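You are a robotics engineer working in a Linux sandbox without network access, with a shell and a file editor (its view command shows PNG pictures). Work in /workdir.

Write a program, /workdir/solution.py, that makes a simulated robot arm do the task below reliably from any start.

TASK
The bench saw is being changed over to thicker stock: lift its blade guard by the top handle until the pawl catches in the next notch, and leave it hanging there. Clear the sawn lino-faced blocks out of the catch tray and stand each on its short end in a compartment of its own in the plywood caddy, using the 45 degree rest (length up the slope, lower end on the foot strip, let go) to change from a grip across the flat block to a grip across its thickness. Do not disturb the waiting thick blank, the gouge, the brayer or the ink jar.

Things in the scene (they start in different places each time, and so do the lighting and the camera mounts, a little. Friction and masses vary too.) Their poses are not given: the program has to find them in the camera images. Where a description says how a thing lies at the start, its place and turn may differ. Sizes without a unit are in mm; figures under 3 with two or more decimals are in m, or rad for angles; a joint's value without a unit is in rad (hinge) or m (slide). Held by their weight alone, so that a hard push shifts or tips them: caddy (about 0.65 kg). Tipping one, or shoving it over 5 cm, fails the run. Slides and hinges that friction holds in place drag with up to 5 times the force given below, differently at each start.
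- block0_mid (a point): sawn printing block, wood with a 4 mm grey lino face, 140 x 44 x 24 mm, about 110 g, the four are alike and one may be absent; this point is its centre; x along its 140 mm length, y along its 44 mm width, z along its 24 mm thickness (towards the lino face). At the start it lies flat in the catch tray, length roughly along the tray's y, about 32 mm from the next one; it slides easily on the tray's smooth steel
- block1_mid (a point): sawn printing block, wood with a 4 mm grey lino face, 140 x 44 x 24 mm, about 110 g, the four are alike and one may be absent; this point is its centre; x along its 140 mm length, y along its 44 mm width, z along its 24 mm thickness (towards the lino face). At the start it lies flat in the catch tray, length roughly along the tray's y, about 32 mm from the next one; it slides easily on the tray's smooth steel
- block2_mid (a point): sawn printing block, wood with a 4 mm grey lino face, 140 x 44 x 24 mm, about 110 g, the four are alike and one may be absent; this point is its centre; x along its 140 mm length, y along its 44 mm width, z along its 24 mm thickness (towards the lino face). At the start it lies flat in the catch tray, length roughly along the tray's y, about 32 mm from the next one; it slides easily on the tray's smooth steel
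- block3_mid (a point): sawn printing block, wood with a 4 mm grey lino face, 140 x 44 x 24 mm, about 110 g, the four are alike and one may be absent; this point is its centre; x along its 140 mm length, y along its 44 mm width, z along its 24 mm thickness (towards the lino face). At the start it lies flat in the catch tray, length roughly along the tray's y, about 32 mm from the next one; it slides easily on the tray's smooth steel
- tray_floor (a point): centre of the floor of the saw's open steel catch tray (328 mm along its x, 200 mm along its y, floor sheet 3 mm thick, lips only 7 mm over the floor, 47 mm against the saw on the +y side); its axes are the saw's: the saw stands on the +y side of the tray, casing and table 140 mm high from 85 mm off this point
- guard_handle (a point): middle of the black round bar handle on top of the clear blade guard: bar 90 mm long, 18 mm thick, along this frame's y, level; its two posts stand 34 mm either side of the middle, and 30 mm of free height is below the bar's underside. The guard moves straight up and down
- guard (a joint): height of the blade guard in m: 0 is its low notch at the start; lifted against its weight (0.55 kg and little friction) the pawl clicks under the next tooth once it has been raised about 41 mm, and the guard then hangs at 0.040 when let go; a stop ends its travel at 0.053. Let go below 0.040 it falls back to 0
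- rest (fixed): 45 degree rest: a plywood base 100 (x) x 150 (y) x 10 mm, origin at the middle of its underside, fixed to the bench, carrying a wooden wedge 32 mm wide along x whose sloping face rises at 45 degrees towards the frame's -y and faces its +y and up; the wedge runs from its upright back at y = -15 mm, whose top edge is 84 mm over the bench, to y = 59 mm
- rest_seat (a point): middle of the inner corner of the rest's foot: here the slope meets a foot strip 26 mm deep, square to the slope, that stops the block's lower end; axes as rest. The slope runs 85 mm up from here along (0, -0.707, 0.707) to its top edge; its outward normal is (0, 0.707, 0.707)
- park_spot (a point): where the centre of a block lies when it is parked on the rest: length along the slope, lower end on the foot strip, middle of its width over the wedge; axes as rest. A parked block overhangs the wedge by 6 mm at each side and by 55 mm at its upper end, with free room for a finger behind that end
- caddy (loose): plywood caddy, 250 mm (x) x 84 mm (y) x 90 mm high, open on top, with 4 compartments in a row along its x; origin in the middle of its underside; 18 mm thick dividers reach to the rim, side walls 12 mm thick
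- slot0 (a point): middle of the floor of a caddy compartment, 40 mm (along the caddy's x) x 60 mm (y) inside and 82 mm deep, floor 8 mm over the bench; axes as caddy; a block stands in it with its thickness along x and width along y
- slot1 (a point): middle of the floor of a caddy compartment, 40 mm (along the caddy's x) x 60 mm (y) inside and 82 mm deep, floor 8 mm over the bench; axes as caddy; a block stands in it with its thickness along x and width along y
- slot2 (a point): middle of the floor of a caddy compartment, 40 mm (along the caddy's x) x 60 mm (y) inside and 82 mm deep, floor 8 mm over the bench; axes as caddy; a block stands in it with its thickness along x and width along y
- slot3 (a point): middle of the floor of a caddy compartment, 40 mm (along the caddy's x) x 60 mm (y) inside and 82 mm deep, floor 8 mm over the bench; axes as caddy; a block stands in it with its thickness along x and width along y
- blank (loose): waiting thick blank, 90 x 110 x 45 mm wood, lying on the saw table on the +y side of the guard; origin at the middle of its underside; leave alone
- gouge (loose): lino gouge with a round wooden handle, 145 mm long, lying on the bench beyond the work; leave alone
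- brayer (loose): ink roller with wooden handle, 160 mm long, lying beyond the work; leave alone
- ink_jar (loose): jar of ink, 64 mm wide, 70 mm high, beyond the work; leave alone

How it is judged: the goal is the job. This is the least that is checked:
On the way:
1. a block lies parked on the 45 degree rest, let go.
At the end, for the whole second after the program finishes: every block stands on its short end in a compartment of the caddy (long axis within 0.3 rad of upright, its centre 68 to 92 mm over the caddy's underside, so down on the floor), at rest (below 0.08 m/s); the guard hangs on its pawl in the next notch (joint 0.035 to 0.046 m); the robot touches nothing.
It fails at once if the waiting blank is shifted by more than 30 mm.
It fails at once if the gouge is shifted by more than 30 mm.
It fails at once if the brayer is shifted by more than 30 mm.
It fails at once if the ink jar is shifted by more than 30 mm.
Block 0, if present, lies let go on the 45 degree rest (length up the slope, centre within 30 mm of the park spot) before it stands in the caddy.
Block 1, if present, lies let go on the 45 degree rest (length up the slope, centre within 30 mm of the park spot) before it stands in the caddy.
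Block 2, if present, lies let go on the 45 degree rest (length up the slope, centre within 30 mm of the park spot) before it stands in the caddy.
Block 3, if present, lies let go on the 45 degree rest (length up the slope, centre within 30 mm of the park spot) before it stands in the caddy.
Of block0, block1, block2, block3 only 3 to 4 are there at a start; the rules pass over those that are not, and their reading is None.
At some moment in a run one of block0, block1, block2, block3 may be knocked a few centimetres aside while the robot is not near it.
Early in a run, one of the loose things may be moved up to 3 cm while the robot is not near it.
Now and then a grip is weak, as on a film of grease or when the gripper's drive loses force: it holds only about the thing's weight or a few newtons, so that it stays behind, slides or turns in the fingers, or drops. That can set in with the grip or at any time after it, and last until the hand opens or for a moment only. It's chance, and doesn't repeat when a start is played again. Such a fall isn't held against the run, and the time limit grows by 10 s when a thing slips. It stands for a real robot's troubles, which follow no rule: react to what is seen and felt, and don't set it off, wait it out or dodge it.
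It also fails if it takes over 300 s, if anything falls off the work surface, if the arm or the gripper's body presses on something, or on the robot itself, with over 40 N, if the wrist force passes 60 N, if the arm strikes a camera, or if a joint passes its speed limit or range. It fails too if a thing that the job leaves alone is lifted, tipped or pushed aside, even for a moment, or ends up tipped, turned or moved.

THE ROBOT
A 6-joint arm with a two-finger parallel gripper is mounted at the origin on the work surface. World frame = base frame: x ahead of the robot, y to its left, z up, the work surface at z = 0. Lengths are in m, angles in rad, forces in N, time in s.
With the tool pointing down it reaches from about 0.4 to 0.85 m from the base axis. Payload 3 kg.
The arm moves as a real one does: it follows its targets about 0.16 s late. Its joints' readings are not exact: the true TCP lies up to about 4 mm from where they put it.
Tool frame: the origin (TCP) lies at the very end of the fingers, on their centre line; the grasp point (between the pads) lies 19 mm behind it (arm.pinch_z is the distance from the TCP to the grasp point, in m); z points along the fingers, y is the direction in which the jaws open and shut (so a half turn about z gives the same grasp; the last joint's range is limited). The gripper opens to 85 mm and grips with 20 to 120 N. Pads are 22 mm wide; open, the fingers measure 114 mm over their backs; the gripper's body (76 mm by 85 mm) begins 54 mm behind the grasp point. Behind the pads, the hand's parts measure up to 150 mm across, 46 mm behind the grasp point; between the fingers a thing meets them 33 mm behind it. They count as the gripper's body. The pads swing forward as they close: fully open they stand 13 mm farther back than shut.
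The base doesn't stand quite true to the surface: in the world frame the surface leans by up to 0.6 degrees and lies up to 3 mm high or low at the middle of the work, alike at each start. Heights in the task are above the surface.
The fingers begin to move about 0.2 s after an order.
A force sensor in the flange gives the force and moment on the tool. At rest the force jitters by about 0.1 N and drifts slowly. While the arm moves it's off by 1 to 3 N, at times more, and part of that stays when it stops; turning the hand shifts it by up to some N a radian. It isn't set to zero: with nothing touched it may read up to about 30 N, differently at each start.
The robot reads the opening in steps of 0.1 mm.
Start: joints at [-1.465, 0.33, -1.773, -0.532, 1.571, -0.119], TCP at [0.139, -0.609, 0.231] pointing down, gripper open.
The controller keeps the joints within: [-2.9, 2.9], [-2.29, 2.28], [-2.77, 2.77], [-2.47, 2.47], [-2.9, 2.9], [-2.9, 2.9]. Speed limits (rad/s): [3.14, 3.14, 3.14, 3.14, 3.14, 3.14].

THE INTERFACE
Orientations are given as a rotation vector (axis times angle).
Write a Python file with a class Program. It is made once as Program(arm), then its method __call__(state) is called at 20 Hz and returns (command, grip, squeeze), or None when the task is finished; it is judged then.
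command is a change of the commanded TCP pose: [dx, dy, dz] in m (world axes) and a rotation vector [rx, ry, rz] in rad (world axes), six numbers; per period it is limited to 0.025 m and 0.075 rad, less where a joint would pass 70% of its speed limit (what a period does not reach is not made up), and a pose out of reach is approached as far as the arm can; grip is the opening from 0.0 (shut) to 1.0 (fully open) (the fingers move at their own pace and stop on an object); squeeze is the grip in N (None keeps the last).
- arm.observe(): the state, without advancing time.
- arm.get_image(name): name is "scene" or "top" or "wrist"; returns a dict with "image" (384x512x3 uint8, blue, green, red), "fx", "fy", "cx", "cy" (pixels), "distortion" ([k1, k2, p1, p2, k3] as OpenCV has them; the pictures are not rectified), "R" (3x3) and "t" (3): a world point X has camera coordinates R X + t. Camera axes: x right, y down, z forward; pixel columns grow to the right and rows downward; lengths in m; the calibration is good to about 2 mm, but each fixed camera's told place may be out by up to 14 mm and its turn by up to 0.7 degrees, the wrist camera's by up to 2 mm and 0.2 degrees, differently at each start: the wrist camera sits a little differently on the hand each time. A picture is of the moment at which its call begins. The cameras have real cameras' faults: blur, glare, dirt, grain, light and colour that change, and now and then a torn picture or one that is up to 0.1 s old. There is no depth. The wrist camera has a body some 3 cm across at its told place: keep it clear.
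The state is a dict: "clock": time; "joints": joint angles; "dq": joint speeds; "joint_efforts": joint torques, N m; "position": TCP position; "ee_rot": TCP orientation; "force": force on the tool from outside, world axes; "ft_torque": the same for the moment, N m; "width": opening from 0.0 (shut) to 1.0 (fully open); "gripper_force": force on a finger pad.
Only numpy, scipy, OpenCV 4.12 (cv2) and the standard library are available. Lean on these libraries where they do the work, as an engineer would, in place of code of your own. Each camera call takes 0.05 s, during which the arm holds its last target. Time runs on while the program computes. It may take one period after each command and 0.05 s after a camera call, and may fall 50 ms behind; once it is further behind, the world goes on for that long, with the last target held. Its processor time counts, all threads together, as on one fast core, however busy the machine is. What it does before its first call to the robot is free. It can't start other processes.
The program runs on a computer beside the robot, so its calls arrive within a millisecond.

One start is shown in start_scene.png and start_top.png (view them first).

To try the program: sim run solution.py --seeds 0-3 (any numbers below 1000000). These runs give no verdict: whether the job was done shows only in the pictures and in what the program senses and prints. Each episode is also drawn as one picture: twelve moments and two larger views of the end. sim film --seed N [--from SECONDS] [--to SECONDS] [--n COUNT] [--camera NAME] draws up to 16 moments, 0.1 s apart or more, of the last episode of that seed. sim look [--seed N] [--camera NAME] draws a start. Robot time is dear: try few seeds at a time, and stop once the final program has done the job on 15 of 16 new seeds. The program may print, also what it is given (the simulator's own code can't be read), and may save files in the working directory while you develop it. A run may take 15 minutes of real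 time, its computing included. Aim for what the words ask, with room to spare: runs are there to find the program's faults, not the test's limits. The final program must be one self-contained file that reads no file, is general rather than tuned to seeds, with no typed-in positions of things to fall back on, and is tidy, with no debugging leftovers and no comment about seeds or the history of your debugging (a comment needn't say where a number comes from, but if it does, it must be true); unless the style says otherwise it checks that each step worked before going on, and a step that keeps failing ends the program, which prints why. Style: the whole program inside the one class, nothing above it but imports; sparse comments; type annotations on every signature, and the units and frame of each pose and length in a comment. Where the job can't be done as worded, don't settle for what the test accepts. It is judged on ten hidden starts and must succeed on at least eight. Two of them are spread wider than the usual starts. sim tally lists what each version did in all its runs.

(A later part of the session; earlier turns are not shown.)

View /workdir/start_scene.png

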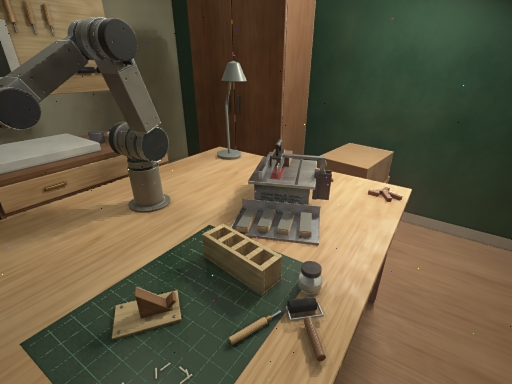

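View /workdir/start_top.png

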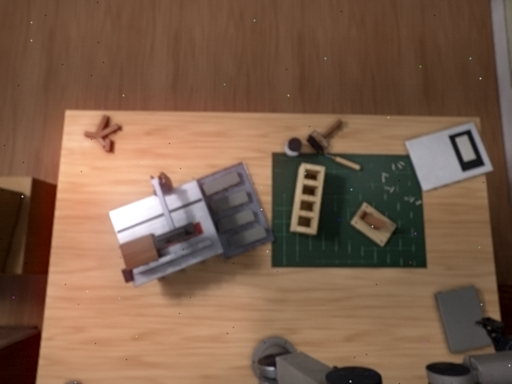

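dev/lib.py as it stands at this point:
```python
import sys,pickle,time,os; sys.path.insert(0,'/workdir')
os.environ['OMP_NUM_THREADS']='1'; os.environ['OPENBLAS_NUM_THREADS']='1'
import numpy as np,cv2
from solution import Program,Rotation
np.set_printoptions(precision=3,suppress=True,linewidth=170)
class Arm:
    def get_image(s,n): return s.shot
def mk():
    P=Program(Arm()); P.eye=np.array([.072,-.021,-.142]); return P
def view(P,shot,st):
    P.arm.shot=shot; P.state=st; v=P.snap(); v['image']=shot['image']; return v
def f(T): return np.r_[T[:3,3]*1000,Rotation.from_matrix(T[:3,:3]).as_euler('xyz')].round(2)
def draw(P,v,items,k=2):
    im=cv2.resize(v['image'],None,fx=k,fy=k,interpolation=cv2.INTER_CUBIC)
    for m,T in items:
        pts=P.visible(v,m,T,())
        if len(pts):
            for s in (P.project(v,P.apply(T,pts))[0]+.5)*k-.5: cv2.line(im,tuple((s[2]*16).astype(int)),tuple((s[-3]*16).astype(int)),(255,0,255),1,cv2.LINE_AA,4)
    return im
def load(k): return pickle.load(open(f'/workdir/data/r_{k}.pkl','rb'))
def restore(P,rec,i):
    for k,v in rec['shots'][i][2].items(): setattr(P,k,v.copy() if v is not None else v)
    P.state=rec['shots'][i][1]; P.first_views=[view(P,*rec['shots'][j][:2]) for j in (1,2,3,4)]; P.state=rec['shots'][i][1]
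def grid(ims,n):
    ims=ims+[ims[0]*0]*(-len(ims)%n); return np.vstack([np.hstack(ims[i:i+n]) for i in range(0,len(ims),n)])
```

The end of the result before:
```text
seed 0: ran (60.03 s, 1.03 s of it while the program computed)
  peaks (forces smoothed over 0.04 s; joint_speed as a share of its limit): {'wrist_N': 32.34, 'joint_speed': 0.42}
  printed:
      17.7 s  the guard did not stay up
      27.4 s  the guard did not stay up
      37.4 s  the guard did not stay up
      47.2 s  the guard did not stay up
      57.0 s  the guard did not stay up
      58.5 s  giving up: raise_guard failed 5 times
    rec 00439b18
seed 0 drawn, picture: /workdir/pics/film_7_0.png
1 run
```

```bash
cd /workdir; cat > dev/show.py <<'E'
from lib import *
# usage: show.py key [shot ids]
P=mk(); rec=load(sys.argv[1]); models={m['name']:m for m in (P.block,P.saw_model,P.rest_model,P.caddy_model,P.guard_model)}
ids=eval(sys.argv[2]) if len(sys.argv)>2 else []
ims=[]
for i,(shot,st,ctx) in enumerate(rec['shots']):
    F=[x for x in rec['fits'] if i in x[2]]; items=[]; txt=''
    for name in dict.fromkeys((x[0],x[1],x[6]) for x in F):
        G=sorted([x for x in F if (x[0],x[1],x[6])==name],key=lambda x:-x[5])
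        if name[2]-i>4: continue
        if name[0]=='see_tray' and name[1]=='block':
            nxt=rec['shots'][min(name[2],len(rec['shots'])-1)][2]['loose']; items+=[(P.block,b) for b in nxt]
            txt+=' tray '+str([round(x[5],2) for x in G[:7]])+f' n={len(nxt)}'
            continue
        x=G[0]; items.append((models[x[1]],x[4]))
        ref=G[0][3] if len(G)==1 else [y for y in F if (y[0],y[1],y[6])==name][0][3]
        txt+=f' {x[0]}:{x[1]} {x[5]:.2f} d={np.round(f(np.linalg.inv(ref)@x[4]),2)}'
    if not ids or i in ids: print(i,round(st['clock'],1),txt)
    if i in ids:
        im=draw(P,view(P,shot,st),items)[:620,130:900]; cv2.putText(im,f'{i} t={st["clock"]:.1f}',(5,20),0,.7,(0,255,255),2); ims.append(im)
if ims: cv2.imwrite('/workdir/m.png',grid(ims,3 if len(ims)>4 else 2))
E
cat > dev/trace.py <<'E'
from lib import *
rec=load(sys.argv[1]); a,b=map(float,sys.argv[2:4]); k=int(sys.argv[4]) if len(sys.argv)>4 else 1
for l in rec['log'][::k]:
    if a<=l['clock']<=b: print('%.2f'%l['clock'],(l['position']*1000).round(1),((l['target'][:3,3]-l['position'])*1000).round(1),(l['force']-l['tare']).round(1),'w %.1f/%.1f g %.1f'%(l['width']*85,l['opening']*1000,l['gripper_force']))
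E
python3 dev/show.py 00439b18 "[5,6,7,8]"; python3 dev/trace.py 00439b18 10 17 2
```

View /workdir/m.png

```text
5 10.4  see_guard:guard 0.65 d=[3.69 5.38 0.1  0.   0.   0.  ]
6 17.7  see_guard:guard 0.63 d=[3.57 5.23 0.14 0.   0.   0.  ]
7 20.2  see_guard:guard 0.61 d=[ 3.7   4.65  0.15  0.    0.   -0.  ]
8 27.4  see_guard:guard 0.63 d=[ 3.46  5.35  0.04 -0.    0.    0.  ]
10.08 [523.3 384.5 345. ] [ 2.4  1.3 -0.5] [9.6 7.  0.2] w 55.0/55.0 g 0.0
10.18 [524.2 385.  344.9] [ 1.5  0.8 -0.4] [9.8 6.6 0.1] w 55.0/55.0 g 0.0
10.28 [524.7 385.3 344.8] [ 1.   0.4 -0.4] [9.8 6.1 0.1] w 55.0/55.0 g 0.0
10.38 [525.  385.5 344.9] [ 0.6  0.3 -0.4] [9.5 6.1 0.3] w 55.0/55.0 g 0.0
10.53 [525.3 385.6 344.9] [ 0.4  0.1 -0.4] [ 0.2  0.2 -0.1] w 55.0/55.0 g 0.0
10.63 [525.4 385.7 344.9] [ 0.7  0.5 -6. ] [ 0.  -0.2  0.2] w 55.0/55.0 g 0.0
10.73 [527.3 386.8 345.4] [ -0.4   0.2 -17.5] [-0.  -0.1  1.6] w 55.0/55.0 g 0.0
10.83 [528.6 387.2 337.7] [ -0.8   0.7 -20.9] [-0.2 -0.1  0.3] w 55.0/55.0 g 0.0
10.93 [528.8 387.5 325.6] [ -0.2   1.2 -19.9] [ 0.2 -0.7 -0.8] w 55.0/55.0 g 0.0
11.03 [529.4 388.5 314.5] [  0.1   1.  -19.8] [ 0.1 -0.4  0.3] w 55.0/55.0 g 0.0
11.13 [530.2 389.5 303.5] [  0.1   0.9 -19.9] [-0.4 -0.4  0.5] w 55.0/55.0 g 0.0
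11.23 [531.  390.2 292.7] [ -0.7   0.1 -14. ] [-0.2  0.7 -0.1] w 55.0/55.0 g 0.0
11.33 [531.  390.4 284.3] [ -0.6  -0.1 -10.5] [-0.6 -0.1 -0.4] w 55.0/55.0 g 0.0
11.43 [530.8 390.3 278.2] [-0.5  0.  -9.2] [ 0.4 -0.  -0.7] w 55.0/55.0 g 0.0
11.53 [530.7 390.2 272.9] [-0.4  0.1 -8.8] [-0.1  0.   0.5] w 55.0/55.0 g 0.0
11.63 [530.6 390.2 267.8] [-0.2  0.1 -8.5] [-0.3 -0.3  1. ] w 55.0/55.0 g 0.0
11.73 [530.5 390.2 262.7] [-0.2  0.2 -8.3] [ 0.8 -0.5  0.3] w 55.0/55.0 g 0.0
11.83 [530.4 390.1 257.8] [-0.1  0.2 -8.2] [-0.1 -0.2 -0.2] w 55.0/55.0 g 0.0
11.93 [530.4 390.1 253.1] [-0.1  0.2 -3.6] [ 1.  -0.1 -0.1] w 55.0/55.0 g 0.0
12.03 [530.3 390.1 250.9] [-0.   0.3 -1.3] [ 0.1 -0.5 -0.5] w 55.0/52.0 g 0.0
12.13 [530.4 390.1 250.4] [-0.   0.3 -0.8] [ 0.  -0.1 -0.2] w 55.0/46.0 g 0.0
12.23 [530.4 390.1 250.2] [-0.1  0.3 -0.7] [ 0.1  0.1 -0. ] w 52.1/40.0 g 0.0
12.33 [530.3 390.1 250.2] [-0.   0.3 -0.6] [0.1 0.2 0.2] w 46.2/34.0 g 0.0
12.43 [530.4 390.1 250.2] [-0.1  0.3 -0.6] [-0.1  0.2  0. ] w 40.2/28.0 g 0.0
12.53 [530.3 390.1 250.1] [-0.   0.3 -0.5] [0.1 0.2 0.1] w 34.1/22.0 g 0.0
12.63 [530.3 390.1 250.2] [-0.   0.2 -0.6] [-0.   0.2  0.3] w 28.2/16.0 g 0.0
12.73 [530.4 390.1 250.2] [-0.   0.3 -0.6] [-0.1  0.1  0. ] w 22.2/0.0 g 0.0
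12.83 [530.2 390.3 250.2] [ 0.1  0.  -0.6] [-15.9 -10.9  14. ] w 16.8/0.0 g 37.7
12.93 [530.2 390.3 250.2] [-0.7 -0.4  0.1] [-16.8 -11.5  14.8] w 16.7/0.0 g 46.8
13.03 [530.1 390.3 250.1] [-1.4 -0.9  0.9] [-12.7  -9.   22.6] w 16.7/0.0 g 47.6
13.13 [530.1 390.3 250.1] [-1.9 -1.2  2.2] [-9.1 -6.6 29.9] w 16.7/0.0 g 48.3
13.23 [529.9 390.1 250.2] [-1.9 -1.2  3.5] [ 7.2  4.  12.5] w 16.7/0.0 g 46.6
13.33 [529.8 390.1 250.4] [-1.4 -1.   3.6] [14.2  9.5 -0.7] w 16.5/0.0 g 45.4
13.43 [529.8 390.1 250.3] [-0.7 -0.6  3.7] [14.3  9.7 -1.2] w 16.5/0.0 g 45.3
13.53 [529.8 390.1 250.3] [-0.  -0.2  3.7] [14.5  9.6 -1.3] w 16.5/0.0 g 45.3
13.63 [529.8 390.1 250.3] [0.6 0.2 3.6] [14.4  9.7 -1.2] w 16.5/0.0 g 45.3
13.73 [529.8 390.1 250.4] [1.4 0.6 3.6] [14.6  9.7 -1.1] w 16.5/0.0 g 45.3
13.83 [529.8 390.1 250.6] [2.  1.  3.2] [10.5  7.5 -6.5] w 16.5/0.0 g 44.8
13.93 [529.9 390.1 251. ] [2.3 1.2 2.7] [ 1.2  1.8 -5.1] w 16.5/0.0 g 44.9
14.03 [530.  390.2 250.6] [2.2 1.1 5.5] [-8.6 -4.5 -4.1] w 16.5/0.0 g 45.2
14.13 [530.  390.2 251. ] [ 2.2  1.1 10.1] [-10.1  -5.7  -6.9] w 16.5/0.0 g 45.0
14.23 [529.9 390.2 252. ] [ 2.3  1.1 14.1] [-11.3  -6.5  -6.7] w 16.5/0.0 g 45.0
14.33 [529.9 390.1 253.8] [ 2.3  1.2 17.3] [-9.9 -5.8 -7.9] w 16.5/0.0 g 44.9
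14.43 [529.9 390.2 258.1] [ 2.3  1.2 18. ] [-13.   -7.6  -8. ] w 16.5/0.0 g 45.0
14.53 [529.9 390.2 262.9] [ 2.4  1.1 18.2] [-14.4  -7.8  -7. ] w 16.5/0.0 g 45.0
14.63 [529.9 390.2 267.8] [ 2.3  1.1 18.3] [-16.   -7.8  -8.4] w 16.5/0.0 g 45.0
14.73 [529.9 390.2 272.6] [ 2.4  1.1 18.5] [-17.3  -7.   -8.2] w 16.5/0.0 g 45.0
14.83 [529.8 390.2 277.4] [ 2.4  1.1 17.2] [-19.2  -6.9  -8.4] w 16.5/0.0 g 45.0
14.93 [529.8 390.2 280.2] [-0.   0.  -4.7] [-18.4  -5.8  -7.3] w 16.5/0.0 g 45.3
15.03 [529.7 390.2 279.5] [ 0.1  0.  -3.1] [-12.2  -2.   -4.3] w 16.5/0.0 g 45.4
15.13 [529.7 390.1 277.8] [ 0.2  0.1 -1.4] [-7.9  1.  -4.5] w 16.5/0.0 g 45.3
15.23 [529.7 390.1 277.3] [ 0.2  0.1 -0.9] [-6.1  1.1 -4.4] w 16.5/0.0 g 45.3
15.33 [529.7 390.1 277.2] [0.5 0.2 1.3] [-5.8  1.6 -4.7] w 16.5/0.0 g 45.3
15.43 [529.7 390.1 277.3] [0.7 0.4 3.4] [-5.9  1.6 -4.7] w 16.5/0.0 g 45.3
15.53 [529.7 390.1 277.2] [1.  0.5 5.6] [-5.9  1.5 -4.8] w 16.5/0.0 g 45.3
15.63 [529.6 390.1 277.2] [1.3 0.6 7.7] [-5.7  1.5 -4.8] w 16.5/0.0 g 45.3
15.73 [529.7 390.1 277.2] [1.6 0.8 9.9] [-5.8  1.5 -4.8] w 16.5/0.0 g 45.3
15.83 [529.7 390.1 277.5] [ 1.9  0.9 11.7] [-6.8  1.1 -7.5] w 16.5/0.0 g 45.0
15.93 [529.7 390.1 278.2] [ 2.1  1.  13.2] [-8.8  0.3 -8.6] w 16.5/0.0 g 45.0
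16.03 [529.8 390.1 280.1] [ 2.3  1.1 13.5] [-13.6  -3.   -7.9] w 16.5/0.0 g 45.0
16.13 [529.8 390.2 281.8] [ 2.4  1.1 12.8] [-17.7  -4.6  -8.2] w 16.5/0.0 g 45.0
16.23 [529.8 390.3 283.2] [ 2.4  1.1 11.4] [-19.9  -5.8  -7.9] w 16.5/0.0 g 45.1
16.33 [529.9 390.2 283.6] [ 2.4  1.1 11. ] [-20.7  -6.   -7.7] w 16.5/55.0 g 45.1
16.43 [529.8 390.3 283.7] [ 2.4  1.1 10.9] [-20.9  -6.3  -7.8] w 16.5/55.0 g 45.1
16.53 [531.  390.6 286. ] [1.2 0.8 8.6] [-0.2  0.3 -0.2] w 29.8/55.0 g 0.0
16.63 [531.7 391.  289. ] [0.6 0.4 5.6] [-0.2  0.4 -0.4] w 44.7/55.0 g 0.0
16.73 [532.2 391.2 291.9] [0.1 0.1 2.7] [-0.   0.5  0. ] w 55.0/55.0 g 0.0
16.83 [532.4 391.4 293.6] [-0.2 -0.   1. ] [ 0.2  0.2 -0.4] w 55.0/55.0 g 0.0
16.93 [532.  391.1 294.8] [-1.7 -1.4 14.1] [ 0.7 -0.5 -1.5] w 55.0/55.0 g 0.0
```

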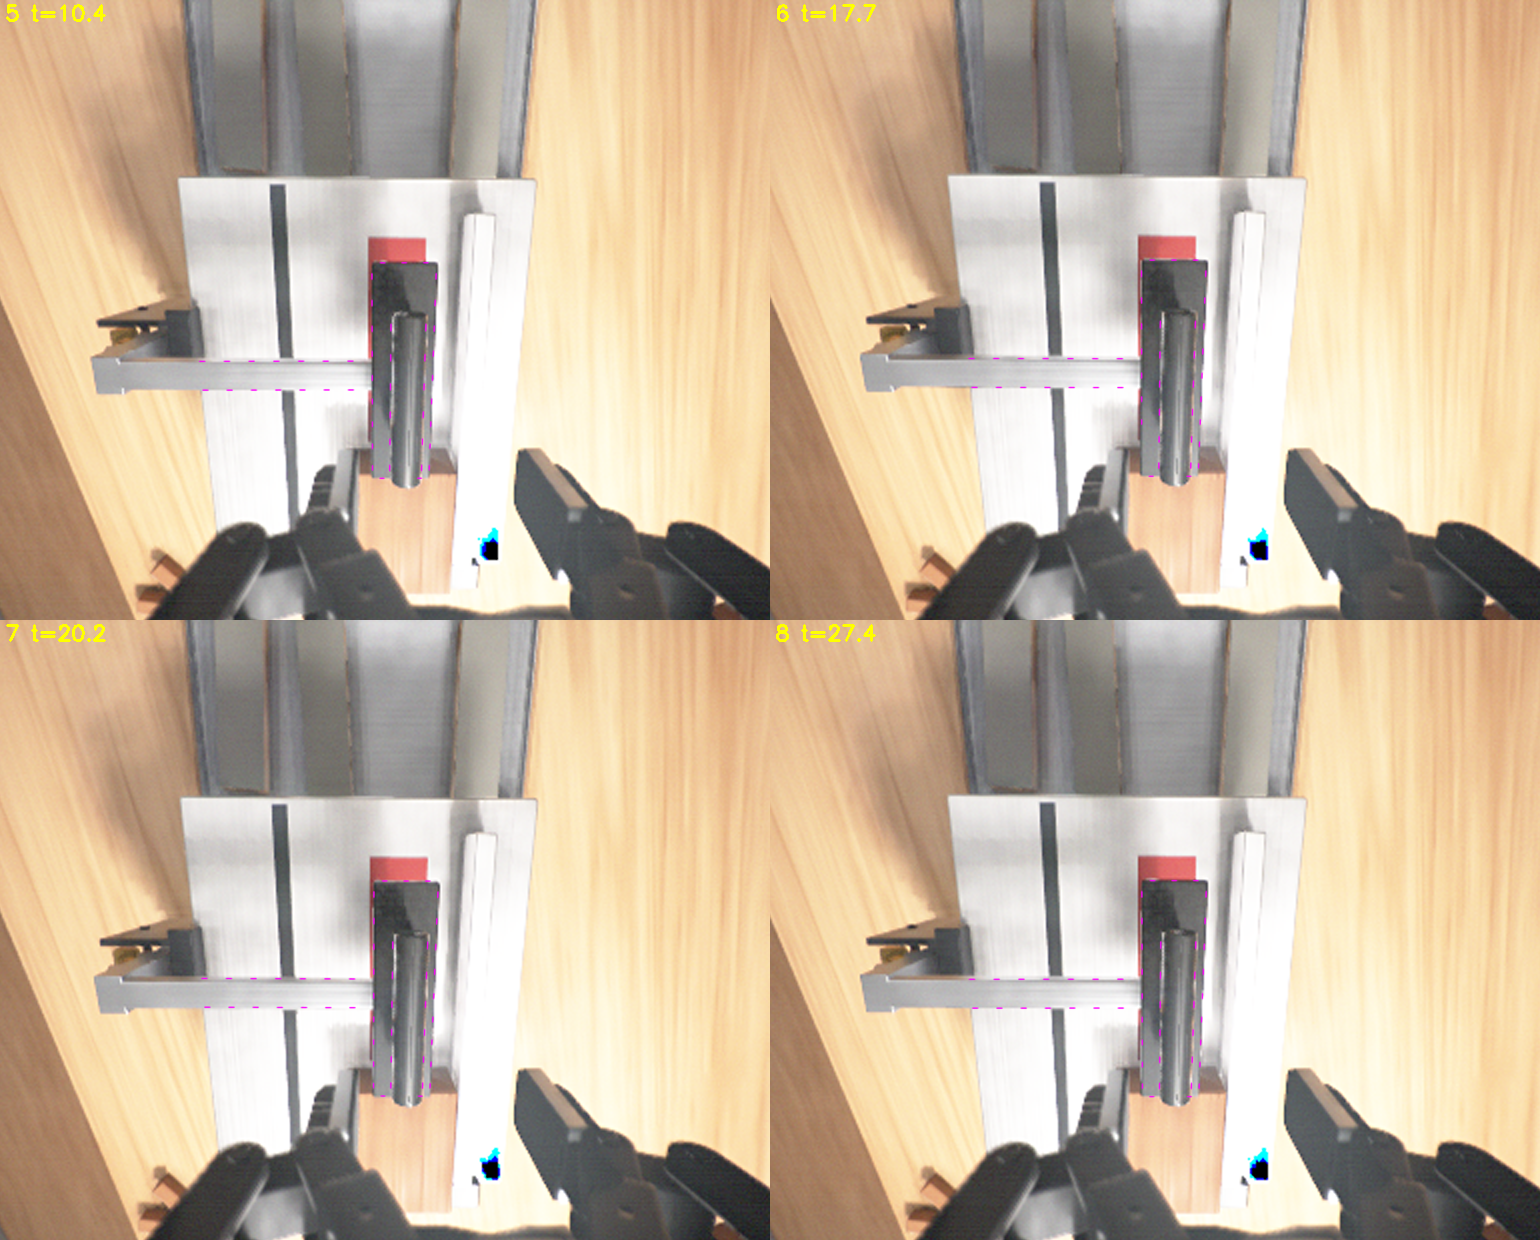

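```bash
cd /workdir; cat > dev/t8.py <<'E'
from lib import *
P=mk(); rec=load('00439b18')
for l in rec['log']:
    if 12.65<=l['clock']<=16.9: print('%.2f'%l['clock'],((P.solve(l['target'])-l['joints'])*1000).round(1),l['joint_efforts'].round(1),(l['force']-l['tare']).round(1),l['ft_torque'].round(1))
E
python3 dev/t8.py
```

```text
12.68 [ 0.   0.7 -1.6 -3.   1.  -0.9] [ 15.7 -11.8   7.8 -13.2  -0.9  -0.1] [ 0.1  0.1 -0. ] [ 0.3 -0.1  0.1]
12.73 [ 0.   0.7 -1.6 -3.1  1.  -0.9] [ 15.7 -11.8   7.7 -13.2  -0.9  -0.2] [-0.1  0.1  0. ] [ 0.3 -0.1  0.1]
12.78 [ 0.1  0.7 -1.6 -3.1  1.  -0.9] [ 15.7 -11.7   7.7 -13.2  -0.9  -0.2] [0.  0.1 0.2] [ 0.3 -0.1  0.1]
12.83 [-0.4  0.8 -1.6 -3.1  1.  -0.9] [ 14.9 -11.7   7.7 -13.2  -0.9  -0.2] [-15.9 -10.9  14. ] [-1.7  2.9  0. ]
12.88 [-0.4 -0.7 -2.7 -2.7  1.1 -0.9] [ 14.9 -12.1   7.6 -13.2  -0.9  -0.2] [-16.6 -11.4  14.9] [-1.8  3.   0. ]
12.93 [-0.4 -2.4 -3.9 -2.2  1.1 -0.9] [ 14.9 -16.6   6.2 -13.   -0.9  -0.2] [-16.8 -11.5  14.8] [-1.8  3.   0. ]
12.98 [-0.5 -4.  -5.  -1.8  1.  -0.9] [ 14.8 -24.    3.7 -12.6  -0.9  -0.3] [-16.7 -11.5  14.9] [-1.8  3.   0. ]
13.03 [-0.5 -5.6 -6.  -1.1  1.  -1. ] [ 14.8 -32.8   2.2 -12.   -0.9  -0.3] [-12.7  -9.   22.6] [-1.3  2.3  0. ]
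13.08 [-0.6 -7.1 -6.1  0.3  1.  -1. ] [ 14.7 -42.2  -0.4 -11.4  -0.9  -0.3] [-10.6  -7.7  26.7] [-1.1  1.9  0. ]
13.13 [-0.5 -8.6 -5.7  2.2  1.  -1. ] [ 14.6 -51.7  -2.5 -10.3  -0.9  -0.3] [-9.1 -6.6 29.9] [-0.9  1.6  0. ]
13.18 [-0.5 -9.8 -4.8  4.3  1.  -1. ] [ 14.6 -54.2  -1.6  -8.5  -0.9  -0.3] [-2.9 -2.5 22.2] [-0.1  0.5  0. ]
13.23 [ -0.5 -10.   -3.3   6.    1.   -1. ] [ 14.5 -61.6  -0.6  -6.2  -0.9  -0.3] [ 7.2  4.  12.5] [ 1.  -1.3  0. ]
13.28 [-0.6 -9.7 -2.1  7.   0.9 -1. ] [ 14.5 -67.4   1.2  -3.6  -0.9  -0.3] [12.5  7.9  4.3] [ 1.8 -2.4  0. ]
13.33 [-0.5 -8.8 -0.8  7.4  0.9 -1.1] [ 14.4 -71.    3.4  -1.3  -0.9  -0.3] [14.2  9.5 -0.7] [ 2.  -2.7  0. ]
13.38 [-0.6 -7.9  0.7  7.9  1.  -1.1] [ 14.3 -70.7   6.6   0.5  -0.9  -0.3] [14.5  9.6 -1.4] [ 2.1 -2.7  0. ]
13.43 [-0.5 -6.9  2.1  8.3  0.9 -1.1] [ 14.3 -67.4  10.4   1.9  -0.9  -0.3] [14.3  9.7 -1.2] [ 2.1 -2.7  0. ]
13.48 [-0.5 -5.9  3.6  8.8  0.9 -1.1] [ 14.3 -62.5  14.7   3.   -0.9  -0.3] [14.4  9.7 -1.3] [ 2.1 -2.7  0. ]
13.53 [-0.5 -4.9  5.1  9.3  0.9 -1. ] [ 14.3 -57.1  19.3   4.   -0.9  -0.3] [14.5  9.6 -1.3] [ 2.1 -2.7  0. ]
13.58 [-0.5 -3.9  6.5  9.7  0.9 -1.1] [ 14.3 -51.3  24.    4.8  -0.9  -0.3] [14.4  9.7 -1.2] [ 2.1 -2.7  0. ]
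13.63 [-0.5 -2.9  8.  10.2  0.9 -1.1] [ 14.3 -45.3  28.8   5.6  -0.9  -0.3] [14.4  9.7 -1.2] [ 2.1 -2.7  0. ]
13.68 [-0.5 -1.9  9.5 10.7  1.  -1.1] [ 14.3 -39.2  33.7   6.4  -0.9  -0.3] [14.5  9.7 -1.2] [ 2.1 -2.7  0. ]
13.73 [-0.6 -0.8 11.  11.1  0.9 -1.1] [ 14.4 -33.1  38.5   7.2  -0.9  -0.3] [14.6  9.7 -1.1] [ 2.1 -2.7  0. ]
13.78 [-0.5  0.1 11.5  9.9  0.9 -1.1] [ 14.4 -27.   37.3   4.1  -0.9  -0.3] [16.6 11.4 -6.8] [ 2.4 -3.1  0. ]
13.83 [-0.5  1.4 12.1  9.   0.9 -1. ] [ 14.4 -20.7  39.2   3.4  -0.9  -0.3] [10.5  7.5 -6.5] [ 1.7 -2.1  0. ]
13.88 [-0.5  2.2 12.   7.8  1.  -1. ] [ 14.4 -13.7  41.1   2.3  -0.9  -0.3] [ 6.6  5.2 -6.6] [ 1.2 -1.3  0. ]
13.93 [-0.5  2.6 11.4  6.6  0.9 -1. ] [ 14.5 -12.5  42.3   1.3  -0.9  -0.3] [ 1.2  1.8 -5.1] [ 0.6 -0.4  0. ]
13.98 [-0.5  1.9 10.3  5.2  1.  -1. ] [ 14.2 -14.7  45.1   0.8  -0.9  -0.4] [-4.  -1.5 -3.6] [0.1 0.5 0. ]
14.03 [-0.5 -1.6 13.2 10.2  1.  -1. ] [ 13.9 -15.2  46.8  -0.6  -0.9  -0.4] [-8.6 -4.5 -4.1] [-0.5  1.4  0. ]
14.08 [-0.5 -4.5 16.3 15.2  1.  -1. ] [ 13.9 -19.9  48.9  -1.1  -0.9  -0.4] [-8.4 -4.5 -6.7] [-0.5  1.3  0. ]
14.13 [-0.5 -7.2 18.8 19.2  0.9 -1. ] [ 13.9 -32.4  49.4  -1.1  -0.9  -0.4] [-10.1  -5.7  -6.9] [-0.7  1.6  0. ]
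14.18 [-0.5 -9.9 20.3 21.5  1.  -1. ] [ 13.9 -47.1  49.4  -1.2  -0.9  -0.4] [-10.5  -6.3  -6.5] [-0.8  1.7  0. ]
14.23 [ -0.5 -12.6  21.3  22.9   1.   -1. ] [ 13.9 -62.7  49.5  -1.4  -0.9  -0.4] [-11.3  -6.5  -6.7] [-0.8  1.8  0. ]
14.28 [ -0.5 -15.2  21.9  23.6   1.   -1. ] [ 13.9 -78.5  49.7  -1.5  -0.9  -0.4] [-11.5  -6.8  -7. ] [-0.8  1.8  0. ]
14.33 [ -0.5 -17.1  22.4  24.    1.   -1. ] [ 13.9 -79.4  50.2  -1.5  -0.9  -0.4] [-9.9 -5.8 -7.9] [-0.6  1.5  0. ]
14.38 [ -0.5 -17.6  22.7  24.2   1.   -1. ] [ 13.9 -77.1  50.3  -1.7  -0.9  -0.4] [-12.3  -7.4  -7.3] [-0.8  1.9  0. ]
14.43 [ -0.5 -17.6  23.   24.2   0.9  -1. ] [ 13.9 -76.6  50.5  -1.9  -0.9  -0.4] [-13.   -7.6  -8. ] [-0.9  2.   0. ]
14.48 [ -0.6 -17.6  23.2  24.2   0.9  -1. ] [ 13.9 -76.4  50.7  -2.   -0.9  -0.4] [-13.7  -7.8  -7.1] [-1.   2.2  0. ]
14.53 [ -0.6 -17.5  23.5  24.2   1.   -1. ] [ 13.9 -76.2  51.   -2.2  -0.9  -0.4] [-14.4  -7.8  -7. ] [-1.   2.3  0. ]
14.58 [ -0.6 -17.3  23.8  24.1   1.   -1.1] [ 13.9 -76.1  51.3  -2.3  -0.9  -0.4] [-15.   -7.7  -8.1] [-1.   2.5  0. ]
14.63 [ -0.6 -17.2  24.   24.1   0.9  -1. ] [ 13.9 -76.   51.7  -2.5  -0.9  -0.4] [-16.   -7.8  -8.4] [-0.9  2.6  0. ]
14.68 [ -0.6 -17.1  24.2  24.    0.9  -1.1] [ 13.9 -76.5  52.   -2.6  -0.9  -0.4] [-16.4  -6.6  -8.6] [-0.8  2.6  0. ]
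14.73 [ -0.6 -17.   24.5  23.9   0.9  -1.1] [ 13.9 -76.4  52.3  -2.7  -0.9  -0.4] [-17.3  -7.   -8.2] [-0.8  2.8  0. ]
14.78 [ -0.6 -16.8  24.7  23.8   0.8  -1. ] [ 13.9 -76.2  52.6  -2.9  -0.9  -0.4] [-17.9  -6.6  -8. ] [-0.8  2.9  0. ]
14.83 [ -0.6 -15.5  21.7  19.3   0.8  -1. ] [ 13.9 -75.9  52.6  -3.1  -0.9  -0.4] [-19.2  -6.9  -8.4] [-0.8  3.1 -0. ]
14.88 [  0.    5.8 -12.9 -18.7  -0.    0. ] [ 14.  -71.5  50.2  -4.3  -0.9  -0.4] [-20.1  -7.5  -7.8] [-0.8  3.3  0. ]
14.93 [  0.    4.3 -10.1 -14.7  -0.1   0.1] [ 15.1 -34.9  30.4  -9.7  -1.   -0.3] [-18.4  -5.8  -7.3] [-0.6  3.   0. ]
14.98 [  0.    3.4  -8.1 -11.6  -0.1   0. ] [ 15.7  -9.2  14.3 -17.1  -1.1  -0.2] [-18.7  -5.8  -5.1] [-0.6  3.1  0. ]
15.03 [  0.    2.9  -6.9 -10.4  -0.1   0.1] [ 15.9 -13.1  13.3 -16.5  -1.1  -0.1] [-12.2  -2.   -4.3] [0.1 1.9 0. ]
15.08 [-0.   1.7 -5.5 -8.7 -0.1  0.1] [ 16.  -14.8  13.3 -15.8  -1.2  -0.1] [-8.8  0.6 -4.7] [0.5 1.2 0. ]
15.13 [-0.   1.  -4.8 -7.8 -0.1 -0. ] [ 16.  -14.5  12.5 -15.4  -1.2  -0. ] [-7.9  1.  -4.5] [0.6 1.  0. ]
15.18 [ 0.   0.6 -4.5 -7.4 -0.   0. ] [ 16.  -14.3  12.1 -15.2  -1.2  -0. ] [-6.8  1.4 -4.5] [0.7 0.8 0. ]
15.23 [ 0.   0.4 -4.3 -7.2 -0.1  0.1] [ 16.  -14.2  11.9 -15.1  -1.2  -0. ] [-6.1  1.1 -4.4] [ 0.7  0.7 -0. ]
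15.28 [-0.  -0.7 -2.9 -5.8  0.  -0.1] [ 16.  -14.3  11.9 -15.   -1.2  -0. ] [-5.9  1.5 -4.4] [ 0.7  0.7 -0. ]
15.33 [-0.1 -1.7 -1.5 -4.4 -0.  -0.1] [ 15.9 -16.7  13.3 -14.5  -1.2  -0. ] [-5.8  1.6 -4.7] [ 0.7  0.7 -0. ]
15.38 [-0.1 -2.7 -0.1 -3.1  0.1 -0.1] [ 15.8 -21.3  16.3 -13.3  -1.2  -0. ] [-6.   1.4 -4.8] [ 0.8  0.7 -0. ]
15.43 [-0.1 -3.6  1.2 -1.8  0.1 -0.2] [ 15.7 -26.7  19.9 -11.7  -1.2  -0. ] [-5.9  1.6 -4.7] [0.7 0.7 0. ]
15.48 [-0.2 -4.7  2.6 -0.5  0.2 -0.3] [ 15.6 -32.4  24.  -10.   -1.2  -0.1] [-6.   1.6 -4.7] [0.7 0.7 0. ]
15.53 [-0.2 -5.6  3.9  0.8  0.2 -0.4] [ 15.4 -38.3  28.3  -8.   -1.1  -0.1] [-5.9  1.5 -4.8] [0.8 0.7 0. ]
15.58 [-0.2 -6.6  5.4  2.1  0.3 -0.4] [ 15.3 -44.2  32.7  -6.   -1.1  -0.1] [-5.8  1.5 -4.7] [0.7 0.7 0. ]
15.63 [-0.3 -7.5  6.8  3.4  0.3 -0.5] [ 15.2 -50.2  37.3  -4.   -1.1  -0.1] [-5.7  1.5 -4.8] [ 0.7  0.6 -0. ]
15.68 [-0.3 -8.6  8.2  4.7  0.4 -0.5] [ 15.1 -56.1  41.9  -1.9  -1.1  -0.2] [-5.6  1.5 -4.7] [0.7 0.6 0. ]
15.73 [-0.4 -9.5  9.5  6.   0.5 -0.6] [ 15.  -62.   46.5   0.2  -1.1  -0.2] [-5.8  1.5 -4.8] [ 0.7  0.6 -0. ]
15.78 [ -0.4 -10.5  10.7   7.    0.4  -0.7] [ 14.8 -67.9  47.6   0.7  -1.   -0.2] [-6.8  0.8 -7.7] [0.6 0.8 0. ]
15.83 [ -0.4 -11.4  10.9   6.4   0.6  -0.7] [ 14.7 -73.8  47.1  -0.3  -1.   -0.2] [-6.8  1.1 -7.5] [0.6 0.8 0. ]
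15.88 [ -0.5 -12.4  11.1   6.1   0.6  -0.8] [ 14.6 -79.6  48.1  -0.8  -1.   -0.3] [-8.9 -0.2 -7.8] [0.4 1.2 0. ]
15.93 [ -0.5 -13.1  11.4   5.8   0.6  -0.8] [ 14.5 -78.4  49.4  -1.3  -1.   -0.3] [-8.8  0.3 -8.6] [0.5 1.2 0. ]
15.98 [ -0.5 -13.   11.6   5.6   0.7  -0.9] [ 14.3 -75.6  49.5  -1.6  -1.   -0.3] [-12.4  -1.8  -8. ] [0.1 1.9 0. ]
16.03 [ -0.5 -12.8  11.8   5.2   0.7  -1. ] [ 14.2 -75.7  50.2  -2.1  -0.9  -0.3] [-13.6  -3.   -7.9] [-0.1  2.1  0. ]
16.08 [ -0.6 -12.8  12.    5.    0.8  -1. ] [ 14.1 -75.7  50.9  -2.5  -0.9  -0.4] [-15.4  -3.8  -8.2] [-0.2  2.5  0. ]
16.13 [ -0.6 -11.9  10.8   3.3   0.8  -1. ] [ 14.  -75.5  51.5  -2.9  -0.9  -0.4] [-17.7  -4.6  -8.2] [-0.4  2.8  0. ]
16.18 [ -0.7 -11.    9.8   1.9   0.8  -1. ] [ 13.9 -74.7  51.7  -3.4  -0.9  -0.4] [-19.   -5.7  -8. ] [-0.6  3.1  0. ]
16.23 [ -0.6 -10.5   9.1   1.1   0.7  -1. ] [ 13.9 -74.7  52.1  -3.5  -0.9  -0.4] [-19.9  -5.8  -7.9] [-0.6  3.3  0. ]
16.28 [ -0.6 -10.2   8.7   0.5   0.7  -1. ] [ 13.9 -74.9  52.3  -3.6  -0.9  -0.4] [-20.5  -5.9  -8. ] [-0.6  3.4 -0. ]
16.33 [ -0.6 -10.    8.4   0.2   0.8  -1. ] [ 13.9 -75.1  52.4  -3.7  -0.9  -0.4] [-20.7  -6.   -7.7] [-0.7  3.4  0. ]
16.38 [-0.6 -9.9  8.3  0.   0.8 -1. ] [ 13.9 -75.1  52.5  -3.7  -0.9  -0.4] [-20.9  -6.1  -7.8] [-0.7  3.4  0. ]
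16.43 [-0.7 -9.9  8.3 -0.1  0.7 -1. ] [ 13.9 -75.2  52.5  -3.7  -0.9  -0.4] [-20.9  -6.3  -7.8] [-0.7  3.4  0. ]
16.48 [-0.4 -9.8  6.7  0.3  1.  -1. ] [ 13.9 -73.5  40.2  -3.6  -0.9  -0.4] [0.6 0.2 0.2] [ 0.3 -0.2  0.1]
16.53 [-0.2 -9.2  5.   0.3  1.  -1. ] [ 13.8 -71.8  41.6  -3.   -0.9  -0.5] [-0.2  0.3 -0.2] [ 0.3 -0.1  0.1]
16.58 [-0.3 -8.1  3.7  0.3  1.  -1. ] [ 13.6 -71.5  41.8  -1.9  -0.8  -0.5] [-0.2  0.1 -0.5] [ 0.3 -0.1  0.1]
16.63 [-0.3 -6.5  2.6  0.3  1.  -1. ] [ 13.4 -70.4  41.4  -0.8  -0.8  -0.6] [-0.2  0.4 -0.4] [ 0.3 -0.1  0.1]
16.68 [-0.3 -5.1  1.5  0.4  1.  -1. ] [ 13.2 -69.9  41.2   0.3  -0.8  -0.7] [-0.6  0.2 -0.2] [ 0.3 -0.1  0.1]
16.73 [-0.3 -3.7  0.7  0.3  1.  -1. ] [ 13.  -69.7  41.2   1.4  -0.8  -0.8] [-0.   0.5  0. ] [ 0.3 -0.1  0.1]
16.78 [-0.2 -2.7  0.1  0.3  1.  -1. ] [ 12.9 -69.8  41.3   2.4  -0.8  -0.8] [-0.1 -0.  -0.6] [ 0.3 -0.1  0.1]
16.83 [-0.2 -1.9 -0.3  0.3  1.  -1. ] [ 12.7 -69.8  41.3   3.5  -0.8  -0.9] [ 0.2  0.2 -0.4] [ 0.3 -0.1  0.1]
16.88 [ -0.6 -10.2  10.3  19.7   1.   -1.2] [ 12.4 -70.7  41.7   2.9  -0.7  -1. ] [ 0.6 -0.2  0.1] [ 0.3 -0.1  0.1]
```

```bash
cd /workdir; cat > dev/t8.py <<'E'
from lib import *
P=mk(); rec=load('00439b18')
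for l in rec['log']:
    if 17.2<=l['clock']<=20.9: print('%.2f'%l['clock'],((P.solve(l['target'])-l['joints'])*1000).round(1),l['joint_efforts'].round(1),(l['position']*1000).round(1),((l['target'][:3,3]-l['position'])*1000).round(1),(l['force']-l['tare']).round(1))
E
python3 dev/t8.py
```

```text
17.23 [ -2.6 -15.4  26.2  41.1   0.9  -2.4] [  4.3 -69.3  42.8   2.9  -0.7  -1.7] [527.2 388.4 329.8] [-1.5 -2.6 14.6] [ 0.3 -0.6 -0.1]
17.28 [-2.7 -8.9 14.7 23.7  0.9 -1.4] [  3.6 -63.7  39.5   1.8  -0.7  -1.2] [526.3 387.9 336.2] [-0.7 -2.1  8.2] [-0.1  0.3  0.7]
17.33 [-2.7 -4.6  7.1 12.3  0.9 -1.1] [  1.8 -63.5  39.5   1.9  -0.7  -1.3] [525.7 387.5 340.5] [-0.  -1.8  3.9] [ 0.1 -0.2  0.2]
17.38 [-2.7 -2.3  2.8  5.6  0.9 -1.1] [  0.1 -65.3  40.6   1.9  -0.7  -1.4] [525.3 387.3 342.8] [ 0.4 -1.5  1.7] [ 0.2 -0.6 -0. ]
17.43 [-2.6 -1.2  0.6  1.6  0.9 -1.1] [ -1.6 -66.8  41.5   1.9  -0.7  -1.5] [525.  387.1 343.7] [ 0.7 -1.3  0.7] [-0.1 -0.5 -0.4]
17.48 [-2.7 -0.6 -0.6 -0.6  0.9 -1.1] [ -3.4 -67.6  41.9   1.9  -0.7  -1.6] [524.8 387.  344.2] [ 0.9 -1.3  0.2] [-0.2 -0.6 -0.7]
17.53 [-2.7 -0.4 -1.1 -1.7  0.9 -1. ] [ -5.2 -67.9  42.1   2.   -0.7  -1.6] [524.7 387.  344.4] [ 1.  -1.2  0.1] [-0.2 -0.6 -1.1]
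17.58 [-2.6 -0.3 -1.5 -2.3  0.9  0.1] [ -6.9 -68.   42.2   2.   -0.7  -1.2] [524.7 386.9 344.6] [ 1.  -1.2 -0.1] [-0.3 -0.5 -0.9]
17.63 [-2.6 -0.2 -1.8 -2.7  0.8  0.1] [ -8.7 -68.1  42.2   2.   -0.7  -1.2] [524.7 386.9 344.7] [ 1.  -1.2 -0.2] [-0.3 -0.3 -1.1]
17.68 [-2.7 -0.2 -1.9 -2.9  0.9  0.1] [-10.5 -68.1  42.2   2.   -0.7  -1.2] [524.6 386.9 344.7] [ 1.  -1.2 -0.3] [-0.6 -0.4 -1. ]
17.78 [-2.7  0.  -2.  -3.1  0.9  0.1] [-14.1 -68.1  42.2   2.   -0.7  -1.2] [524.6 386.9 344.9] [ 1.  -1.2 -0.4] [0.2 0.1 0.1]
17.83 [-2.6 -0.  -2.1 -3.1  0.9  0.1] [-15.9 -68.1  42.2   2.   -0.6  -1.2] [524.7 386.9 344.9] [ 1.  -1.1 -0.4] [0.  0.3 0. ]
17.88 [-2.6  0.  -2.1 -3.2  0.9  0.1] [-17.7 -68.1  42.2   2.   -0.6  -1.1] [524.7 386.9 344.9] [ 1.  -1.1 -0.4] [0.1 0.2 0.1]
17.93 [-2.7  0.1 -2.1 -3.1  0.9  0.1] [-19.5 -68.1  42.2   2.   -0.6  -1.1] [524.6 386.9 345. ] [ 1.  -1.2 -0.5] [0.2 0.1 0.2]
17.98 [-2.1  0.  -2.1 -3.2  0.9  0.2] [-15.1 -68.1  42.2   2.   -0.6  -1.1] [524.9 386.6 344.9] [ 0.8 -0.9 -0.4] [0.  0.  0.4]
18.03 [-1.5  0.1 -2.1 -3.1  0.9  0.1] [-15.1 -68.1  42.2   2.   -0.6  -1.1] [525.1 386.3 344.9] [ 0.6 -0.5 -0.5] [0.6 0.  0.8]
18.08 [-1.   0.1 -2.1 -3.1  0.8  0.1] [-15.1 -68.1  42.2   2.   -0.6  -1.1] [525.3 386.  345. ] [ 0.4 -0.3 -0.5] [0.8 0.4 0.6]
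18.13 [-0.6  0.1 -2.2 -3.1  0.9  0.1] [-15.1 -68.2  42.3   2.   -0.6  -1.1] [525.4 385.8 345. ] [ 0.2 -0.1 -0.5] [0.6 0.4 0.9]
18.18 [-0.3  0.1 -2.2 -3.1  0.9  0.1] [-15.2 -68.2  42.3   2.   -0.6  -1. ] [525.6 385.7 345. ] [ 0.1  0.1 -0.5] [0.7 0.2 0.5]
18.23 [-0.2  0.1 -2.2 -3.1  0.9  0.1] [-15.2 -68.3  42.3   2.1  -0.6  -1. ] [525.6 385.6 345. ] [ 0.1  0.1 -0.5] [ 0.4 -0.   0.6]
18.28 [-0.1  0.1 -2.2 -3.1  0.9  0.1] [-15.2 -68.3  42.3   2.1  -0.6  -1. ] [525.6 385.6 345. ] [ 0.   0.2 -0.5] [0.8 0.2 0.4]
18.33 [ 0.   0.1 -2.2 -3.1  0.9  0.2] [-15.2 -68.4  42.3   2.1  -0.6  -1. ] [525.7 385.5 345. ] [-0.   0.2 -0.5] [ 0.7 -0.1  0.5]
18.38 [-0.   0.1 -2.2 -3.1  0.9  0.1] [-15.2 -68.4  42.3   2.1  -0.6  -1. ] [525.7 385.5 345. ] [ 0.   0.2 -0.5] [0.7 0.3 0.6]
18.43 [ 0.1  0.1 -2.1 -3.2  0.8  0.1] [-15.2 -68.4  42.4   2.1  -0.5  -1. ] [525.7 385.5 345. ] [ 0.   0.3 -0.5] [ 0.5 -0.   0.6]
18.48 [ 0.1 -1.6  7.7  8.4  0.9  0.1] [-15.2 -68.9  43.4   2.4  -0.5  -1. ] [525.7 385.5 345. ] [-0.   0.3  3.3] [ 0.  -0.  -0.1]
18.53 [ 0.1 -3.1 16.6 18.5  0.9  0.1] [-15.2 -73.8  44.9   3.1  -0.5  -0.9] [525.7 385.5 345.3] [-0.   0.3  6.7] [0.  0.  0.1]
18.58 [ 0.  -4.  22.3 24.5  0.9  0.2] [-15.2 -70.9  45.2   2.7  -0.5  -0.9] [525.6 385.5 346.7] [0.  0.3 9. ] [-0.   0.3 -0.4]
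18.63 [ 0.1 -4.  25.7 28.3  0.9  0.1] [-15.2 -69.3  44.2   2.9  -0.5  -0.9] [525.7 385.5 349.5] [-0.   0.3 10. ] [-0.2  0.8 -0.8]
18.68 [ 0.  -3.8 27.6 30.5  0.8  0.1] [-15.2 -68.6  43.8   2.9  -0.5  -0.9] [525.7 385.5 352.8] [-0.   0.2 10.4] [-0.5  0.6  0. ]
18.73 [ 0.1 -3.5 28.8 31.7  0.8  0.1] [-15.1 -68.4  43.6   2.8  -0.5  -0.9] [525.7 385.5 356.4] [-0.1  0.2 10.6] [-0.2  0.5 -0.1]
18.78 [ 0.1 -3.2 29.7 32.3  0.9  0.1] [-15.1 -68.2  43.6   2.8  -0.5  -0.9] [525.7 385.5 360. ] [-0.1  0.2 10.7] [0.2 0.6 0.6]
18.83 [ 0.1 -2.9 30.3 32.7  0.8  0.2] [-15.1 -68.1  43.6   2.8  -0.5  -0.9] [525.7 385.5 363.7] [-0.1  0.2 10.8] [-0.1  1.   0.1]
18.88 [ 0.1 -2.5 30.9 32.9  0.9  0.1] [-15.1 -68.1  43.6   2.8  -0.5  -0.8] [525.7 385.5 367.4] [-0.1  0.2 10.9] [0.8 0.3 0.1]
18.93 [ 0.  -2.2 31.4 33.   0.8  0.1] [-15.  -68.   43.7   2.8  -0.5  -0.8] [525.7 385.5 371. ] [-0.1  0.2 10.9] [ 0.4  0.5 -0.5]
18.98 [ 0.1 -1.9 31.9 33.2  0.9  0.2] [-15.  -68.   43.7   2.8  -0.5  -0.8] [525.7 385.5 374.7] [-0.1  0.2 11. ] [-0.   0.  -0.5]
19.03 [ 0.1 -1.5 32.4 33.3  0.8  0.2] [-15.  -67.9  43.7   2.8  -0.4  -0.8] [525.7 385.5 378.5] [-0.1  0.2 11. ] [0.1 0.3 0.1]
19.08 [ 0.1 -1.2 31.5 32.1  0.8  0.2] [-14.9 -67.9  43.7   2.8  -0.4  -0.8] [525.7 385.5 382.2] [-0.1  0.2 10.6] [-0.2  0.3 -0.3]
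19.13 [ 0.1 -0.8 30.9 31.   0.9  0.1] [-14.9 -67.6  43.5   2.7  -0.4  -0.8] [525.7 385.5 385.9] [-0.1  0.2 10.2] [-0.1 -0.1 -0.1]
19.18 [ 0.1 -0.6 30.6 30.4  0.9  0.2] [-14.9 -67.6  43.5   2.7  -0.4  -0.7] [525.7 385.5 389.5] [-0.1  0.2 10. ] [-0.9  0.2  0.2]
19.23 [ 0.1  0.1 14.4 13.6  0.9  0.1] [-14.9 -67.5  42.6   2.3  -0.4  -0.7] [525.7 385.5 392.9] [0.  0.3 4.7] [-0.5  0.7  0.5]
19.28 [  0.1   1.4  -8.8 -10.6   0.9   0.2] [-14.8 -64.9  39.1   1.2  -0.4  -0.7] [525.7 385.5 395.8] [ 0.4  0.5 -3.3] [-0.5  0.2  0.3]
19.33 [  0.1   3.  -32.5 -35.6   0.9   0.1] [-14.8 -61.3  34.2  -1.   -0.4  -0.7] [525.8 385.5 396.7] [  0.6   0.6 -11.5] [-0.6  0.   0.2]
19.38 [  0.1   5.  -57.3 -62.3   0.9   0.2] [-14.8 -53.5   1.5 -16.1  -0.4  -0.7] [525.8 385.5 396.6] [  0.8   0.8 -20.1] [-0.4  0.3  1.6]
19.43 [  0.1   6.9 -74.4 -80.1   0.9   0.1] [-14.8 -42.8   3.5 -15.9  -0.4  -0.7] [526.  385.7 393.9] [  0.6   0.6 -26.5] [-0.1  0.5  1.1]
19.48 [  0.    8.8 -82.  -87.5   0.9   0.1] [-14.8 -32.3   5.2 -15.   -0.4  -0.7] [526.3 385.9 388.9] [  0.1   0.3 -30.2] [-0.3  0.2  0.9]
19.53 [  0.   10.4 -81.9 -87.7   0.9   0.1] [-14.8 -21.4   6.4 -15.1  -0.4  -0.7] [526.4 385.9 382.5] [ -0.3   0.1 -31.1] [0.2 0.3 0.9]
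19.58 [  0.   11.5 -73.9 -79.4   0.9   0.1] [-14.8 -11.1   7.8 -14.7  -0.4  -0.7] [526.3 385.8 375.6] [ -0.5  -0.  -29.3] [0.7 0.6 0. ]
19.63 [  0.1  11.9 -57.8 -62.2   0.9   0.2] [-14.8  -7.    9.3 -14.   -0.4  -0.7] [526.1 385.7 369.2] [ -0.4   0.  -24.7] [-0.7  0.7  0.5]
19.68 [  0.1  10.9 -39.8 -43.    0.9   0.1] [-14.8 -11.2  11.1 -13.2  -0.4  -0.7] [525.9 385.6 363.2] [ -0.2   0.1 -18.8] [-0.1  0.4 -0.4]
19.73 [  0.1   9.8 -26.8 -29.1   0.9   0.1] [-14.8  -9.6  10.7 -13.3  -0.4  -0.6] [525.8 385.5 358.7] [ -0.1   0.2 -14.2] [-0.3  0.5  0.4]
19.78 [  0.1   8.3 -18.1 -19.4   0.9   0.1] [-14.8 -10.1  10.6 -13.   -0.4  -0.6] [525.7 385.5 355.2] [ -0.1   0.3 -10.7] [0.2 0.1 0.1]
19.83 [  0.    6.7 -12.5 -13.6   0.9   0.1] [-14.8 -10.3  10.4 -13.2  -0.4  -0.6] [525.7 385.5 352.4] [-0.   0.3 -8. ] [-0.2  0.2 -0.3]
19.88 [  0.1   5.2  -9.1 -10.    0.9   0.1] [-14.8 -10.2  10.1 -13.3  -0.4  -0.6] [525.7 385.5 350.4] [-0.   0.3 -6. ] [-0.4  0.3 -0. ]
19.93 [ 0.1  4.  -6.9 -7.9  0.8  0.1] [-14.8 -10.1   9.9 -13.3  -0.3  -0.6] [525.7 385.5 349. ] [ 0.   0.3 -4.5] [-0.   0.4  0.3]
19.98 [ 0.1  3.2 -5.6 -6.5  0.9  0.1] [-14.8 -10.    9.7 -13.3  -0.3  -0.6] [525.7 385.5 348. ] [ 0.   0.3 -3.6] [0.1 0.  0.7]
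20.03 [ 0.   2.4 -4.6 -5.5  0.9  0.1] [-14.8 -10.    9.6 -13.3  -0.3  -0.6] [525.7 385.5 347.3] [ 0.   0.3 -2.8] [0.1 0.4 0.5]
20.08 [ 0.   1.8 -4.  -4.9  0.9  0.2] [-14.8  -9.9   9.6 -13.3  -0.3  -0.6] [525.7 385.5 346.7] [-0.   0.3 -2.2] [0.1 0.8 0.2]
20.13 [ 0.1  1.4 -3.6 -4.5  0.9  0.1] [-14.7  -9.9   9.5 -13.3  -0.3  -0.5] [525.7 385.5 346.3] [-0.   0.3 -1.8] [0.1 0.6 0.6]
20.18 [ 0.1  1.1 -3.3 -4.2  0.9  0.1] [-14.7  -9.9   9.5 -13.3  -0.3  -0.5] [525.7 385.5 346. ] [-0.   0.3 -1.5] [0.2 0.5 0.5]
20.28 [ 0.1  0.7 -2.8 -3.8  0.9  0.1] [-14.7  -9.9   9.5 -13.3  -0.3  -0.5] [525.7 385.5 345.5] [-0.   0.3 -1.1] [-0.3 -0.4 -0.1]
20.33 [ 0.1  0.5 -2.7 -3.7  0.8  0.2] [-14.7  -9.8   9.5 -13.3  -0.3  -0.5] [525.7 385.5 345.4] [-0.   0.3 -1. ] [-0.  -0.2 -0.1]
20.38 [ 0.1  0.4 -2.6 -3.6  0.8  0.2] [-14.7  -9.8   9.5 -13.3  -0.3  -0.5] [525.7 385.5 345.3] [-0.   0.3 -0.8] [-0.  -0.4 -0.1]
20.43 [  0.3   4.4 -14.8 -19.8   0.9   0.6] [-14.7  -9.2   8.7 -13.7  -0.3  -0.5] [525.7 385.5 345.2] [ 0.4  0.6 -6.3] [ 0.2 -0.1  0.1]
20.48 [  0.4   8.3 -25.2 -33.8   0.9   1. ] [-14.3  -5.9   6.1 -14.6  -0.3  -0.4] [525.8 385.5 344.6] [  0.7   0.9 -11.2] [ 0.1 -0.1  0.7]
20.53 [  0.5  11.2 -31.6 -42.8   0.9   1.5] [-13.9  -6.    6.3 -14.5  -0.2  -0.3] [526.1 385.7 342.3] [  0.8   1.1 -14.4] [ 0.  -0.2  0.9]
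20.58 [  0.6  13.1 -34.7 -47.9   0.9   1.9] [-13.3  -7.1   7.  -14.4  -0.2  -0.1] [526.4 385.9 338.5] [  1.    1.3 -16.1] [0.4 0.4 0.6]
20.63 [  0.8  14.3 -35.8 -50.6   1.    2.3] [-12.6  -7.9   7.6 -14.4  -0.2   0.1] [526.7 386.1 333.7] [  1.    1.4 -16.9] [-0.  -0.5 -0.6]
20.68 [  1.   15.3 -36.  -52.1   0.9   2.8] [-11.8  -8.4   7.9 -14.4  -0.2   0.4] [527.2 386.3 328.5] [  1.    1.5 -17.2] [ 0.3 -0.1 -0.6]
20.73 [  1.1  16.1 -35.6 -52.7   1.    3.2] [-11.3  -8.7   8.  -14.4  -0.2   0.6] [527.6 386.6 323.1] [  0.9   1.6 -17.3] [-0.9  0.3 -0.1]
20.78 [  1.2  16.9 -35.1 -53.1   1.    3.7] [-10.8  -8.8   8.  -14.4  -0.2   0.7] [528.  386.8 317.7] [  0.9   1.7 -17.5] [-1.1 -0.2  0. ]
20.83 [  1.4  17.6 -34.4 -53.3   1.    4.1] [-10.3  -8.9   7.9 -14.3  -0.2   0.9] [528.5 387.1 312.2] [  0.9   1.8 -17.5] [-0.1 -0.3  0.5]
20.88 [  1.6  18.4 -33.6 -53.2   1.    4.6] [ -9.8  -9.    7.9 -14.3  -0.2   1.1] [529.  387.3 306.7] [  0.8   1.9 -17.6] [-0.3 -0.  -0.3]
```

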